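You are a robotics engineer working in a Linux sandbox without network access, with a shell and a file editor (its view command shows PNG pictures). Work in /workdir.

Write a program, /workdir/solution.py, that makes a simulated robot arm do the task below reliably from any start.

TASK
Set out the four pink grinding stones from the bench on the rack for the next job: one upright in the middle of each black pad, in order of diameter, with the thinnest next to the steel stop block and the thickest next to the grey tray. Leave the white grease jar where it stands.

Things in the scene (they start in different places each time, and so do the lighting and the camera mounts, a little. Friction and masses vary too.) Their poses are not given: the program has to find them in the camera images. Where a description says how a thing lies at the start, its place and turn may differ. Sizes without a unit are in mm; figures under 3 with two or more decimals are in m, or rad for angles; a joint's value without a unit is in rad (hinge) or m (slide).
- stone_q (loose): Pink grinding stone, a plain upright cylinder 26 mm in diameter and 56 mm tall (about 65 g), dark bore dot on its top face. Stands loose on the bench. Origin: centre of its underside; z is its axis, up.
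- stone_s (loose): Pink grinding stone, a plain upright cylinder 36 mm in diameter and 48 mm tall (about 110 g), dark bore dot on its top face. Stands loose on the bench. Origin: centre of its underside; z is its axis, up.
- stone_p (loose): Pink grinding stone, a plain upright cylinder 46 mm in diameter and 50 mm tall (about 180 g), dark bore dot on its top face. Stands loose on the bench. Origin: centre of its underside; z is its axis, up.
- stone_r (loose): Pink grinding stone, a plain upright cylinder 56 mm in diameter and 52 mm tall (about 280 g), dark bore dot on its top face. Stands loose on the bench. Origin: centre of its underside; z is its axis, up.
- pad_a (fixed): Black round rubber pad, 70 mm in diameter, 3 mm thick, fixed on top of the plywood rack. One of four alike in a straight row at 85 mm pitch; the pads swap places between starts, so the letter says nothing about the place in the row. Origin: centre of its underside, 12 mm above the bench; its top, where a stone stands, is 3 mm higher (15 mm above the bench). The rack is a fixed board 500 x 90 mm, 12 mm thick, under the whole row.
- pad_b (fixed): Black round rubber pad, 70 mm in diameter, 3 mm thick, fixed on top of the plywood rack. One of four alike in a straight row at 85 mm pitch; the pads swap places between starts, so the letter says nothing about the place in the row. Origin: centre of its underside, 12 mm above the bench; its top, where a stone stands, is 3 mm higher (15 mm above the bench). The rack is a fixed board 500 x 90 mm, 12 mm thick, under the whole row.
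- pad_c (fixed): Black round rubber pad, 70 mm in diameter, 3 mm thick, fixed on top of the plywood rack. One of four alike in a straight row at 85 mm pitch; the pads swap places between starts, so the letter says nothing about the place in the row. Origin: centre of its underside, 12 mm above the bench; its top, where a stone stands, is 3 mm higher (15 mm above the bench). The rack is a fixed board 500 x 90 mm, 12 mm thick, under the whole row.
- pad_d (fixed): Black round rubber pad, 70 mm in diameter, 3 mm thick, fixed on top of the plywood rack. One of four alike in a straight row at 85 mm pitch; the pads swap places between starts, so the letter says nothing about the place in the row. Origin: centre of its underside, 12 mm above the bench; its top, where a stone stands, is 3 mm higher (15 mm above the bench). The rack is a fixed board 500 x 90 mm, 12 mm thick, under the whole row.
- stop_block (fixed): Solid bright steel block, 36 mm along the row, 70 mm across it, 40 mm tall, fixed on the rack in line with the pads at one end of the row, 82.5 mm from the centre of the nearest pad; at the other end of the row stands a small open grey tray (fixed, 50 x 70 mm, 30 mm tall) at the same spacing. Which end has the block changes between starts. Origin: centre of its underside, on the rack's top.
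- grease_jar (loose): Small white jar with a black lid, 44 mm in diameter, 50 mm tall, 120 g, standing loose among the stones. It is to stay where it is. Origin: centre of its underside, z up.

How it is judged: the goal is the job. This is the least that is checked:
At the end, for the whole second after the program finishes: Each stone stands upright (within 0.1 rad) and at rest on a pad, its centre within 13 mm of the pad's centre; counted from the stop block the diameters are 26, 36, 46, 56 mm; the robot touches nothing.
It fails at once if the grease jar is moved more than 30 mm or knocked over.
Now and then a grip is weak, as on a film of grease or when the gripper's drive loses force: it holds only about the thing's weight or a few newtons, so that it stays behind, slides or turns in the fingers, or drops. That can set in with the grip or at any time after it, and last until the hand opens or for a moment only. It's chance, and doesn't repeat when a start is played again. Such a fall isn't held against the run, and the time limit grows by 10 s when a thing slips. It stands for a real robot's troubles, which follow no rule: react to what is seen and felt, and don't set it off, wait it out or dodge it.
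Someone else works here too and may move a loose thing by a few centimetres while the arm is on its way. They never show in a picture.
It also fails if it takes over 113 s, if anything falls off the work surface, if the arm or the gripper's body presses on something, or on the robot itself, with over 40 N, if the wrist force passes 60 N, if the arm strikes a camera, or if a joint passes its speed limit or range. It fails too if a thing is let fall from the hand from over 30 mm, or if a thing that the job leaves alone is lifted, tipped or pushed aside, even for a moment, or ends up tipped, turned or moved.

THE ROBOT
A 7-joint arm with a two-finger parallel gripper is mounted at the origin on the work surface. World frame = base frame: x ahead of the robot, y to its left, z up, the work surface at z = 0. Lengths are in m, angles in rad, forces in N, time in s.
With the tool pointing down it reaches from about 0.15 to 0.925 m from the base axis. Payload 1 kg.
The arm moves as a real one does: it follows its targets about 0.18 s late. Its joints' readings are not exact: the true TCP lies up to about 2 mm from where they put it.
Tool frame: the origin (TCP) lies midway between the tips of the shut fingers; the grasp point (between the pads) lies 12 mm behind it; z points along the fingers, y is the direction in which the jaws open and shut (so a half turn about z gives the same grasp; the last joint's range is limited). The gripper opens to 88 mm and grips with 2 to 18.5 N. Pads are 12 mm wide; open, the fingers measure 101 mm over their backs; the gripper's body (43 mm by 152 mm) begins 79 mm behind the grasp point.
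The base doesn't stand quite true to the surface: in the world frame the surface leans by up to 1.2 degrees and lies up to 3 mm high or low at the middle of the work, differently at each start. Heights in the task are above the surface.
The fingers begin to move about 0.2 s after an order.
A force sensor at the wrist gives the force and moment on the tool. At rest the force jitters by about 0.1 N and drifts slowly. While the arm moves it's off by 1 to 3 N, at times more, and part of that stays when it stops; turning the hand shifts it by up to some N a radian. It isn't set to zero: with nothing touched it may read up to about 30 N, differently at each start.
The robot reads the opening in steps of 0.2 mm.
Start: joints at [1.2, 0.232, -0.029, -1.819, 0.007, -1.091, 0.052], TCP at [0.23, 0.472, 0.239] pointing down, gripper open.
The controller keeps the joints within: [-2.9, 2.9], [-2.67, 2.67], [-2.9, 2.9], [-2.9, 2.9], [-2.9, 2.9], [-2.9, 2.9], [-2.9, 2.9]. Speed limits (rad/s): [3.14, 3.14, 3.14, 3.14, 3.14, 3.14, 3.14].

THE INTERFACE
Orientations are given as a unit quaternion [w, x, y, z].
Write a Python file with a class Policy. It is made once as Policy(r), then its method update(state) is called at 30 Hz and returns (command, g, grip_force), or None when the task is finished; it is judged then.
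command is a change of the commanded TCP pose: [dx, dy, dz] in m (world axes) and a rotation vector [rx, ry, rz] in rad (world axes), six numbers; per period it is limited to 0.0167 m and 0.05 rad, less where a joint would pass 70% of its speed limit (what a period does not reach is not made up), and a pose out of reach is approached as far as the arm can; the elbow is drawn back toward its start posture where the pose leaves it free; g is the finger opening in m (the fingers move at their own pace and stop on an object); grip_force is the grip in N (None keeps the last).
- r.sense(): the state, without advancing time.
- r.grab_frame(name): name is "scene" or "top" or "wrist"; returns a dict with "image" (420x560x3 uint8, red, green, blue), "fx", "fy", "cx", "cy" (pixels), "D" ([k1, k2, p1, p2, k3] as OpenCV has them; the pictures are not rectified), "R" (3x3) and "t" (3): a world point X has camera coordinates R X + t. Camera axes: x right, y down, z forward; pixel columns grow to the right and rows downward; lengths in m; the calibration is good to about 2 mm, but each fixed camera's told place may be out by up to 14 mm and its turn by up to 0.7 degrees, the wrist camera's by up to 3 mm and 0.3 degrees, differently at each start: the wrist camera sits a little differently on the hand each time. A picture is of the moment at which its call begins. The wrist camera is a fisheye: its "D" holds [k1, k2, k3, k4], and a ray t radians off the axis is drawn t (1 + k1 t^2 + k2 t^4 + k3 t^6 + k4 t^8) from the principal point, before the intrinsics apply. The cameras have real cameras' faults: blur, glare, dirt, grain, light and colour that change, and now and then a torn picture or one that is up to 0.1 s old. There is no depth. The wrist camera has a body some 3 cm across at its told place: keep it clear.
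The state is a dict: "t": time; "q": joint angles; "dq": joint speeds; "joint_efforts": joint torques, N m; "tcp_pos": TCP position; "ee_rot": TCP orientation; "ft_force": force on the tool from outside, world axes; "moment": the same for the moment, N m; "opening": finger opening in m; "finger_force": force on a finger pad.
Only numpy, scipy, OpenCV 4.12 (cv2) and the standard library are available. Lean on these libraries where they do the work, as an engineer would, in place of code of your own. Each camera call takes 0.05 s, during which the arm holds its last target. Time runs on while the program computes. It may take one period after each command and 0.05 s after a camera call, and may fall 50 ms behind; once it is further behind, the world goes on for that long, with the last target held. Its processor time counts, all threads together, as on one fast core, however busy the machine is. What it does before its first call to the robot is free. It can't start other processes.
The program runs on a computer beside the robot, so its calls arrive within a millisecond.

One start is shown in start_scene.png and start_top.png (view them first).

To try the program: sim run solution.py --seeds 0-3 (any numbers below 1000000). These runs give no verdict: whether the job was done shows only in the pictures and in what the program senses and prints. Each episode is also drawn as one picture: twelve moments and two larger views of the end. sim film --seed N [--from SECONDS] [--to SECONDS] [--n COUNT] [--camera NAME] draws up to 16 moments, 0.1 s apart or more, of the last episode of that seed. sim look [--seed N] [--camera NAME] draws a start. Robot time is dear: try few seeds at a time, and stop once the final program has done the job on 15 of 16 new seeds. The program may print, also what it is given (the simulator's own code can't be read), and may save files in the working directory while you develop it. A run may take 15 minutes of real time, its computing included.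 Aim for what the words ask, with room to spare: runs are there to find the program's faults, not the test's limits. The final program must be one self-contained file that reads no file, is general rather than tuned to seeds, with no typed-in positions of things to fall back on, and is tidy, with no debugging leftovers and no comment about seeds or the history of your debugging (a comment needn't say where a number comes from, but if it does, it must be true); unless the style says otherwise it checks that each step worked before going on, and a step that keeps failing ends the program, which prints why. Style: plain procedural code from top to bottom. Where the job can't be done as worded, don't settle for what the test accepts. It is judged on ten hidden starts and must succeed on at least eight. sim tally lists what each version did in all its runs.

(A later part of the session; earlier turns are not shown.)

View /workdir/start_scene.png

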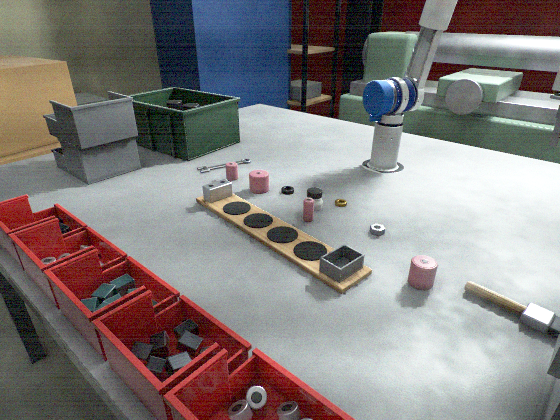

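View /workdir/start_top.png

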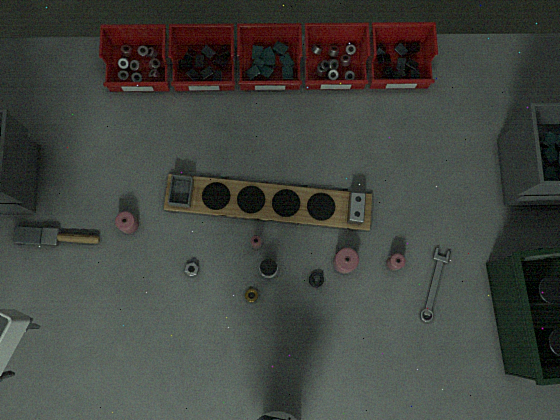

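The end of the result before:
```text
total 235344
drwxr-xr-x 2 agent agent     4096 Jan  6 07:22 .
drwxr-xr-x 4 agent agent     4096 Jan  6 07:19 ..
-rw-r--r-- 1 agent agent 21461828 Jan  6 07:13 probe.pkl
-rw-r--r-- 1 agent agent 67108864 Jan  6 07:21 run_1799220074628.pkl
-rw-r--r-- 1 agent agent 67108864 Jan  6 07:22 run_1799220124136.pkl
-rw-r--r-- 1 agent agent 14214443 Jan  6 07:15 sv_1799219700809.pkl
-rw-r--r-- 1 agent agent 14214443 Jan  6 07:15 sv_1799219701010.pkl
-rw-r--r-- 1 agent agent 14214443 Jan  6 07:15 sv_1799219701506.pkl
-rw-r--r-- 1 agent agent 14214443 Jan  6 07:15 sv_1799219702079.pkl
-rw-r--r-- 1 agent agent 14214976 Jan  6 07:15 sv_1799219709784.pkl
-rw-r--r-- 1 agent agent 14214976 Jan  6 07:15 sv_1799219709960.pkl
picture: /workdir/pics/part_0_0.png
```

```bash
cd /workdir; cat > salv.py <<'E'
import pickle,glob,numpy as np
np.set_printoptions(precision=3,suppress=True,linewidth=200)
for k,p in enumerate(sorted(glob.glob('d/run_*'))):
    u=pickle._Unpickler(open(p,'rb'))
    try: u.load()
    except Exception as e: pass
    ds=[v for v in u.memo.values() if isinstance(v,dict)]
    log=[d for d in ds if 'tcp_pos' in d]; fr=[d for d in ds if 'image' in d and 'time' in d]
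    print(len(log),len(fr),[(f['name'][0],round(f['time'],1)) for f in fr[::3]])
    pickle.dump((log,fr),open(f'd/salv{k}.pkl','wb'))
for s in log:
    if 22.5<s['t']<25.5: print(round(s['t'],2),s['tcp_pos'],round(s['opening'],4),round(s['finger_force'],1),s['ft_force'])
E
python3 salv.py; rm d/run_*
```

View /workdir/pics/part_0_0.png

```text
2065 93 [('t', 0.0), ('t', 0.0), ('w', 2.8), ('w', 5.2), ('w', 7.5), ('w', 9.9), ('w', 12.5), ('w', 16.1), ('w', 19.5), ('w', 21.3), ('w', 22.6), ('w', 23.2), ('w', 24.1), ('w', 26.3), ('w', 29.2), ('w', 31.5), ('w', 32.6), ('w', 33.8), ('w', 34.5), ('w', 35.4), ('w', 36.5), ('w', 38.9), ('w', 42.0), ('t', 45.5), ('w', 48.1), ('w', 49.1), ('w', 49.9), ('w', 51.1), ('w', 51.7), ('w', 52.5), ('w', 53.0)]
3085 92 [('t', 0.0), ('t', 0.0), ('w', 2.8), ('w', 5.1), ('w', 7.5), ('w', 9.8), ('w', 12.9), ('w', 16.5), ('w', 19.8), ('w', 20.7), ('w', 22.0), ('w', 22.7), ('w', 23.6), ('w', 28.0), ('w', 28.5), ('w', 29.4), ('w', 30.7), ('w', 31.3), ('w', 32.2), ('w', 33.9), ('w', 36.8), ('w', 39.6), ('w', 41.5), ('w', 42.6), ('w', 43.3), ('w', 44.1), ('w', 46.4), ('w', 47.6), ('w', 50.5), ('w', 53.1), ('w', 54.7)]
22.51 [ 0.471 -0.027  0.02 ] 0.0267 0.0 [ 2.954  5.216 -8.21 ]
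22.54 [ 0.471 -0.027  0.02 ] 0.0257 18.5 [ 3.312  4.907 -7.966]
22.57 [ 0.471 -0.027  0.02 ] 0.0257 18.5 [ 3.076  5.218 -7.697]
22.61 [ 0.471 -0.027  0.02 ] 0.0257 18.5 [ 2.994  5.1   -7.645]
22.64 [ 0.471 -0.027  0.02 ] 0.0257 18.5 [ 3.164  5.03  -7.8  ]
22.68 [ 0.471 -0.027  0.02 ] 0.0257 18.5 [ 3.048  4.799 -7.833]
22.86 [ 0.471 -0.027  0.02 ] 0.0259 2.2 [ 3.063  5.188 -8.257]
22.89 [ 0.471 -0.027  0.02 ] 0.0259 2.2 [ 2.986  5.222 -8.174]
22.93 [ 0.471 -0.027  0.02 ] 0.0259 2.2 [ 2.933  5.275 -8.297]
22.96 [ 0.471 -0.027  0.02 ] 0.0259 2.2 [ 2.685  5.3   -8.701]
22.99 [ 0.471 -0.027  0.02 ] 0.0259 2.2 [ 2.776  5.284 -8.996]
23.02 [ 0.47  -0.027  0.021] 0.0259 2.2 [ 2.52   5.189 -9.049]
23.06 [ 0.47  -0.027  0.022] 0.0259 2.2 [ 2.458  4.617 -8.33 ]
23.09 [ 0.47  -0.027  0.025] 0.0259 2.2 [ 2.503  5.065 -8.908]
23.12 [ 0.47  -0.027  0.027] 0.0259 2.2 [ 2.619  5.364 -8.218]
23.16 [ 0.47  -0.027  0.031] 0.0259 2.2 [ 2.159  5.653 -8.695]
23.19 [ 0.471 -0.027  0.034] 0.0259 2.2 [ 1.946  5.07  -9.114]
23.23 [ 0.471 -0.027  0.037] 0.0259 2.2 [ 2.086  5.479 -8.51 ]
23.26 [ 0.471 -0.027  0.041] 0.0259 2.2 [ 2.501  4.991 -8.068]
23.29 [ 0.472 -0.027  0.043] 0.0259 2.2 [ 2.934  5.258 -8.045]
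23.32 [ 0.472 -0.027  0.046] 0.0259 2.2 [ 2.862  5.275 -8.36 ]
23.36 [ 0.472 -0.027  0.047] 0.0259 2.2 [ 3.08   5.316 -8.414]
23.39 [ 0.472 -0.027  0.048] 0.0259 2.2 [ 2.943  5.155 -8.495]
23.43 [ 0.472 -0.027  0.049] 0.0259 2.2 [ 3.172  5.098 -8.348]
23.46 [ 0.472 -0.027  0.049] 0.0259 2.2 [ 3.226  4.903 -8.441]
23.49 [ 0.472 -0.027  0.05 ] 0.0259 2.2 [ 3.217  5.394 -8.564]
23.52 [ 0.471 -0.027  0.05 ] 0.0259 2.2 [ 3.113  5.236 -8.695]
23.56 [ 0.471 -0.027  0.05 ] 0.0259 2.2 [ 3.307  5.016 -8.59 ]
23.74 [ 0.471 -0.027  0.05 ] 0.0259 2.2 [ 3.158  4.943 -8.697]
23.77 [ 0.471 -0.027  0.05 ] 0.0259 2.2 [ 3.124  4.992 -8.552]
23.81 [ 0.471 -0.027  0.05 ] 0.0259 2.2 [ 3.051  4.945 -8.603]
23.84 [ 0.471 -0.027  0.05 ] 0.0259 2.2 [ 3.16   4.9   -8.469]
23.88 [ 0.471 -0.027  0.05 ] 0.0259 2.2 [ 2.987  4.946 -8.122]
23.91 [ 0.471 -0.027  0.05 ] 0.0259 2.2 [ 3.249  4.664 -8.469]
23.94 [ 0.471 -0.027  0.05 ] 0.0259 2.2 [ 3.11   5.068 -8.052]
23.98 [ 0.472 -0.027  0.05 ] 0.0259 2.2 [ 2.976  4.751 -8.317]
24.01 [ 0.472 -0.027  0.049] 0.0259 2.2 [ 2.511  5.106 -8.145]
24.04 [ 0.472 -0.027  0.049] 0.0259 2.2 [ 2.541  5.34  -8.412]
24.07 [ 0.472 -0.027  0.048] 0.0259 2.2 [ 2.878  5.535 -8.913]
24.11 [ 0.472 -0.027  0.048] 0.0259 2.2 [ 3.045  5.512 -8.149]
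24.14 [ 0.472 -0.027  0.047] 0.0259 2.2 [ 2.845  5.176 -8.052]
24.18 [ 0.472 -0.027  0.047] 0.0259 2.2 [ 2.927  5.171 -8.08 ]
24.21 [ 0.472 -0.027  0.046] 0.0259 2.2 [ 3.029  4.987 -8.078]
24.24 [ 0.472 -0.027  0.045] 0.0259 2.2 [ 3.677  4.91  -8.04 ]
24.27 [ 0.472 -0.027  0.045] 0.0259 2.2 [ 3.242  4.911 -7.983]
24.31 [ 0.472 -0.027  0.044] 0.0259 2.2 [ 3.182  4.696 -8.189]
24.34 [ 0.472 -0.027  0.044] 0.0259 2.2 [ 3.067  4.539 -7.747]
24.38 [ 0.472 -0.028  0.043] 0.0259 2.2 [ 3.002  5.109 -8.177]
24.41 [ 0.472 -0.028  0.042] 0.0259 2.2 [ 3.014  4.958 -8.043]
24.44 [ 0.472 -0.028  0.042] 0.0259 2.2 [ 2.795  4.633 -8.007]
24.48 [ 0.472 -0.028  0.041] 0.0259 2.2 [ 2.788  4.782 -8.081]
24.51 [ 0.472 -0.027  0.041] 0.0259 2.2 [ 2.899  4.519 -7.972]
24.54 [ 0.472 -0.027  0.04 ] 0.0259 2.2 [ 3.055  4.864 -7.882]
24.57 [ 0.471 -0.027  0.04 ] 0.0259 2.2 [ 3.297  4.939 -8.133]
24.61 [ 0.471 -0.027  0.039] 0.0259 2.2 [ 3.506  5.046 -7.825]
24.64 [ 0.471 -0.027  0.039] 0.0259 2.2 [ 3.142  5.232 -8.178]
24.68 [ 0.471 -0.027  0.038] 0.0259 2.2 [ 3.114  5.066 -7.927]
24.71 [ 0.471 -0.027  0.038] 0.0259 2.2 [ 2.791  4.804 -8.202]
24.74 [ 0.471 -0.027  0.037] 0.0259 2.2 [ 2.659  4.557 -8.1  ]
24.77 [ 0.471 -0.027  0.037] 0.0259 2.2 [ 2.753  4.88  -8.095]
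24.81 [ 0.471 -0.027  0.036] 0.0259 2.2 [ 2.635  5.105 -8.152]
24.84 [ 0.471 -0.027  0.036] 0.0259 2.2 [ 3.634  5.047 -8.229]
24.88 [ 0.471 -0.027  0.035] 0.0259 2.2 [ 3.012  5.121 -8.095]
24.91 [ 0.471 -0.027  0.035] 0.0259 2.2 [ 2.844  5.145 -8.228]
24.94 [ 0.471 -0.027  0.034] 0.0259 2.2 [ 3.206  5.129 -8.467]
24.98 [ 0.471 -0.027  0.034] 0.0259 2.2 [ 3.163  4.732 -8.237]
25.01 [ 0.471 -0.027  0.033] 0.0259 2.2 [ 2.848  4.583 -8.108]
25.04 [ 0.471 -0.027  0.033] 0.0259 2.2 [ 3.206  4.669 -8.437]
25.07 [ 0.471 -0.027  0.032] 0.0259 2.2 [ 3.375  4.826 -8.22 ]
25.11 [ 0.471 -0.027  0.032] 0.0259 2.2 [ 3.087  4.916 -8.578]
25.14 [ 0.471 -0.027  0.031] 0.0259 2.2 [ 3.066  4.571 -8.047]
25.18 [ 0.471 -0.027  0.031] 0.0259 2.2 [ 2.997  4.673 -8.118]
25.21 [ 0.471 -0.027  0.03 ] 0.0259 2.2 [ 3.342  4.748 -7.832]
25.24 [ 0.471 -0.027  0.03 ] 0.0259 2.2 [ 3.341  4.355 -7.942]
25.27 [ 0.471 -0.027  0.029] 0.0259 2.2 [ 3.112  4.707 -7.907]
25.31 [ 0.471 -0.027  0.029] 0.0259 2.2 [ 3.127  4.787 -7.863]
25.34 [ 0.471 -0.027  0.028] 0.0259 2.2 [ 2.689  4.883 -8.087]
25.38 [ 0.471 -0.027  0.028] 0.0259 2.2 [ 3.013  4.866 -8.002]
25.41 [ 0.471 -0.027  0.027] 0.0259 2.2 [ 3.071  5.334 -8.216]
25.44 [ 0.471 -0.027  0.027] 0.0259 2.2 [ 3.096  4.96  -8.297]
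25.48 [ 0.471 -0.027  0.026] 0.0259 2.2 [ 3.382  5.042 -8.356]
```

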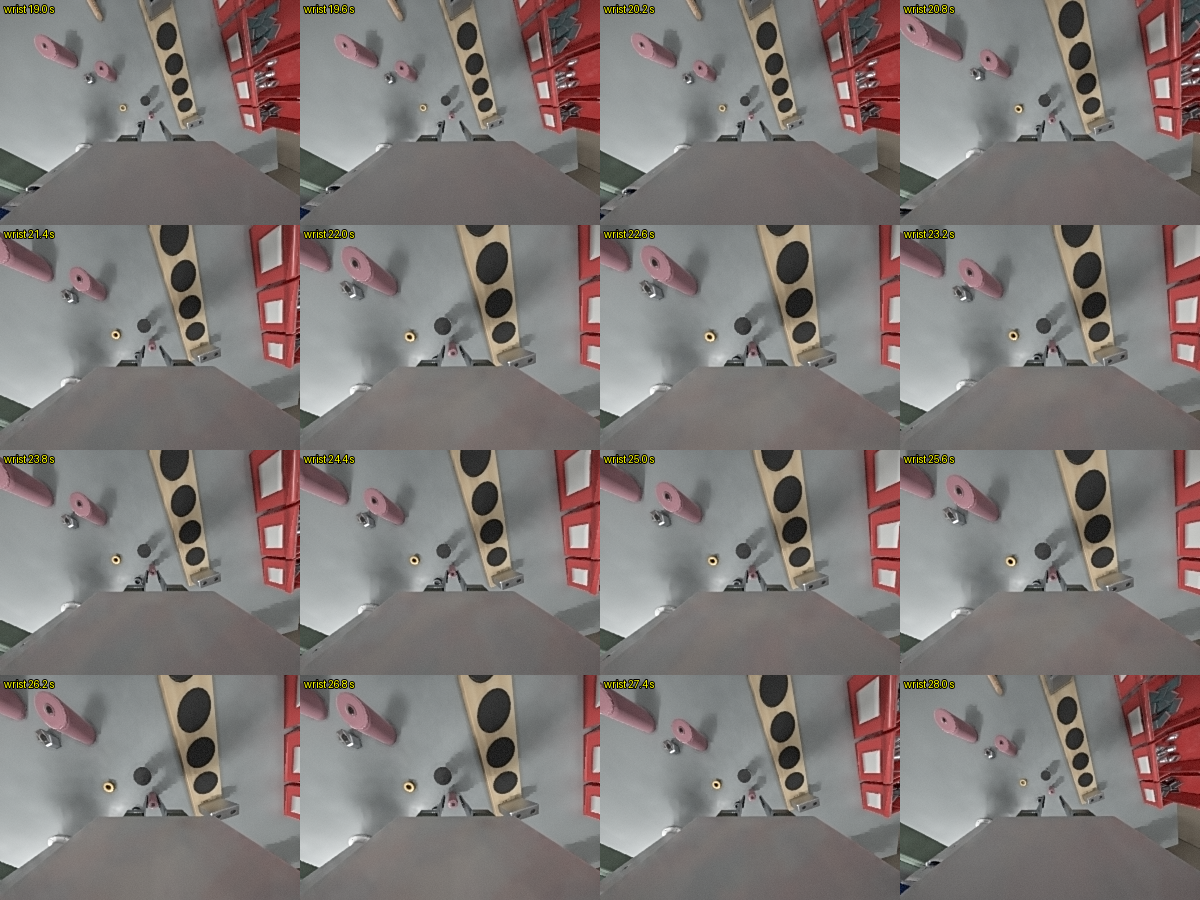

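```bash
cd /workdir; python3 - <<'E'
import pickle,numpy as np,cv2
np.set_printoptions(precision=4,suppress=True,linewidth=200)
log,fr=pickle.load(open('d/salv1.pkl','rb'))
for s in log:
    if 3.7<s['t']<5.2 or 36<s['t']<36.9: print(round(s['t'],2),(s['tcp_pos']-s['cmd'])*1000,np.abs(s['dq']).max().round(3),round(s['opening'],4))
ims=[f['image'][150:290,210:350,::-1] for f in fr[1::3] if f['name']=='wrist'][6:22]
log,fr=pickle.load(open('d/salv0.pkl','rb'))
ims+=[f['image'][150:290,210:350,::-1] for f in fr[1::3] if f['name']=='wrist'][13:21]
ims=[cv2.resize(i,None,fx=2,fy=2,interpolation=cv2.INTER_CUBIC) for i in ims]
cv2.imwrite('m.png',np.vstack([np.hstack(ims[i:i+6]) for i in range(0,24,6)]))
E
```

View /workdir/m.png

```text
3.71 [ 0.6674 51.4636  0.6495] 0.381 0.0879
3.74 [ 0.5882 48.2011  0.6264] 0.381 0.0879
3.77 [ 0.5392 44.4168  0.626 ] 0.379 0.0879
3.81 [ 0.4437 40.0656  0.6082] 0.369 0.0879
3.84 [ 0.316  35.1456  0.5955] 0.357 0.0879
3.88 [ 0.1777 29.6965  0.5839] 0.339 0.0879
3.91 [ 0.06   23.69    0.5606] 0.317 0.0879
3.94 [-0.0565 17.8002  0.5422] 0.287 0.0879
3.98 [-0.14   12.8376  0.5198] 0.253 0.0879
4.01 [-0.147   8.8904  0.5172] 0.213 0.0879
4.04 [-0.1417  5.9463  0.5081] 0.177 0.0879
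4.08 [-0.0787  3.9182  0.5098] 0.142 0.0879
4.11 [0.0392 2.2344 0.5084] 0.117 0.0879
4.14 [0.1602 0.9575 0.5155] 0.1 0.0879
4.17 [0.2543 0.1899 0.5177] 0.089 0.0879
4.21 [ 0.2379 -0.1914  0.483 ] 0.079 0.0879
4.24 [ 0.2372 -0.3015  0.4511] 0.075 0.0879
4.28 [ 0.2365 -0.2723  0.4357] 0.075 0.0879
4.31 [ 0.1871 -0.2252  0.4006] 0.074 0.0879
4.34 [ 0.1832 -0.1588  0.3916] 0.074 0.0879
4.38 [ 0.1385 -0.0921  0.3729] 0.072 0.0879
4.41 [ 0.1268 -0.0645  0.3693] 0.071 0.0879
4.44 [ 0.1137 -0.0002  0.36  ] 0.068 0.0879
4.47 [0.1038 0.0063 0.3679] 0.069 0.0879
4.51 [ 0.0678 -0.0031  0.3433] 0.067 0.0879
4.54 [0.0875 0.0117 0.3612] 0.065 0.0879
4.58 [0.0744 0.0129 0.3547] 0.064 0.0879
4.61 [0.0866 0.022  0.3643] 0.063 0.0879
4.64 [0.0793 0.005  0.3621] 0.063 0.0879
4.67 [ 0.0721 -0.0038  0.3705] 0.063 0.0879
4.71 [ 0.055  -0.0043  0.3564] 0.061 0.0879
4.74 [ 0.0771 -0.0223  0.3695] 0.06 0.0879
4.78 [ 0.0885 -0.0075  0.3693] 0.06 0.0879
4.81 [ 0.0851 -0.0187  0.3763] 0.057 0.0879
4.84 [ 0.0759 -0.0387  0.3603] 0.057 0.0879
4.88 [ 0.088  -0.0175  0.3683] 0.057 0.0879
4.91 [ 0.0778 -0.0562  0.3658] 0.057 0.0879
4.94 [ 0.0797 -0.0494  0.3702] 0.055 0.0879
4.97 [ 0.0735 -0.0549  0.3623] 0.055 0.0879
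5.01 [ 0.0786 -0.0677  0.3665] 0.054 0.0879
5.04 [ 0.0885 -0.0499  0.3745] 0.054 0.0879
5.08 [ 0.082  -0.058   0.3742] 0.053 0.0879
5.11 [ 0.0819 -0.0621  0.3643] 0.053 0.0879
5.14 [0.076  0.5834 0.3676] 0.051 0.0879
36.02 [ -0.0457  -0.0512 -13.6108] 0.036 0.044
36.06 [ -0.3302  -0.0162 -17.9958] 0.065 0.044
36.09 [ -0.73     0.0255 -22.2678] 0.101 0.044
36.12 [ -1.3141   0.0712 -26.1452] 0.142 0.044
36.16 [ -1.8391   0.1074 -29.3352] 0.184 0.044
36.19 [ -2.0099   0.1255 -31.579 ] 0.203 0.044
36.23 [ -1.8534   0.0816 -32.8059] 0.232 0.044
36.26 [ -1.4935   0.0604 -32.9983] 0.253 0.044
36.29 [ -1.0476   0.0017 -32.1925] 0.271 0.044
36.33 [ -0.6371  -0.024  -30.4449] 0.281 0.044
36.36 [ -0.2651  -0.1127 -27.7459] 0.282 0.044
36.39 [  0.0672  -0.152  -24.1193] 0.274 0.044
36.42 [  0.3034  -0.1813 -19.5872] 0.255 0.044
36.46 [  0.4975  -0.1825 -14.8112] 0.234 0.044
36.49 [  0.6822  -0.2033 -10.5947] 0.199 0.044
36.52 [ 0.782  -0.2208 -7.129 ] 0.16 0.044
36.56 [ 0.8328 -0.2006 -4.4751] 0.121 0.044
36.59 [ 0.7873 -0.2104 -2.6583] 0.09 0.044
36.62 [ 0.6665 -0.1501 -1.4808] 0.064 0.044
36.66 [ 0.4522 -0.1314 -0.8691] 0.047 0.044
36.69 [ 0.2362 -0.0691 -0.5537] 0.031 0.044
36.73 [ 0.0411 -0.0296 -0.4409] 0.021 0.044
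36.76 [-0.0837 -0.0044 -0.389 ] 0.016 0.044
36.79 [ 0.0348  0.2635 -0.3666] 0.011 0.044
```

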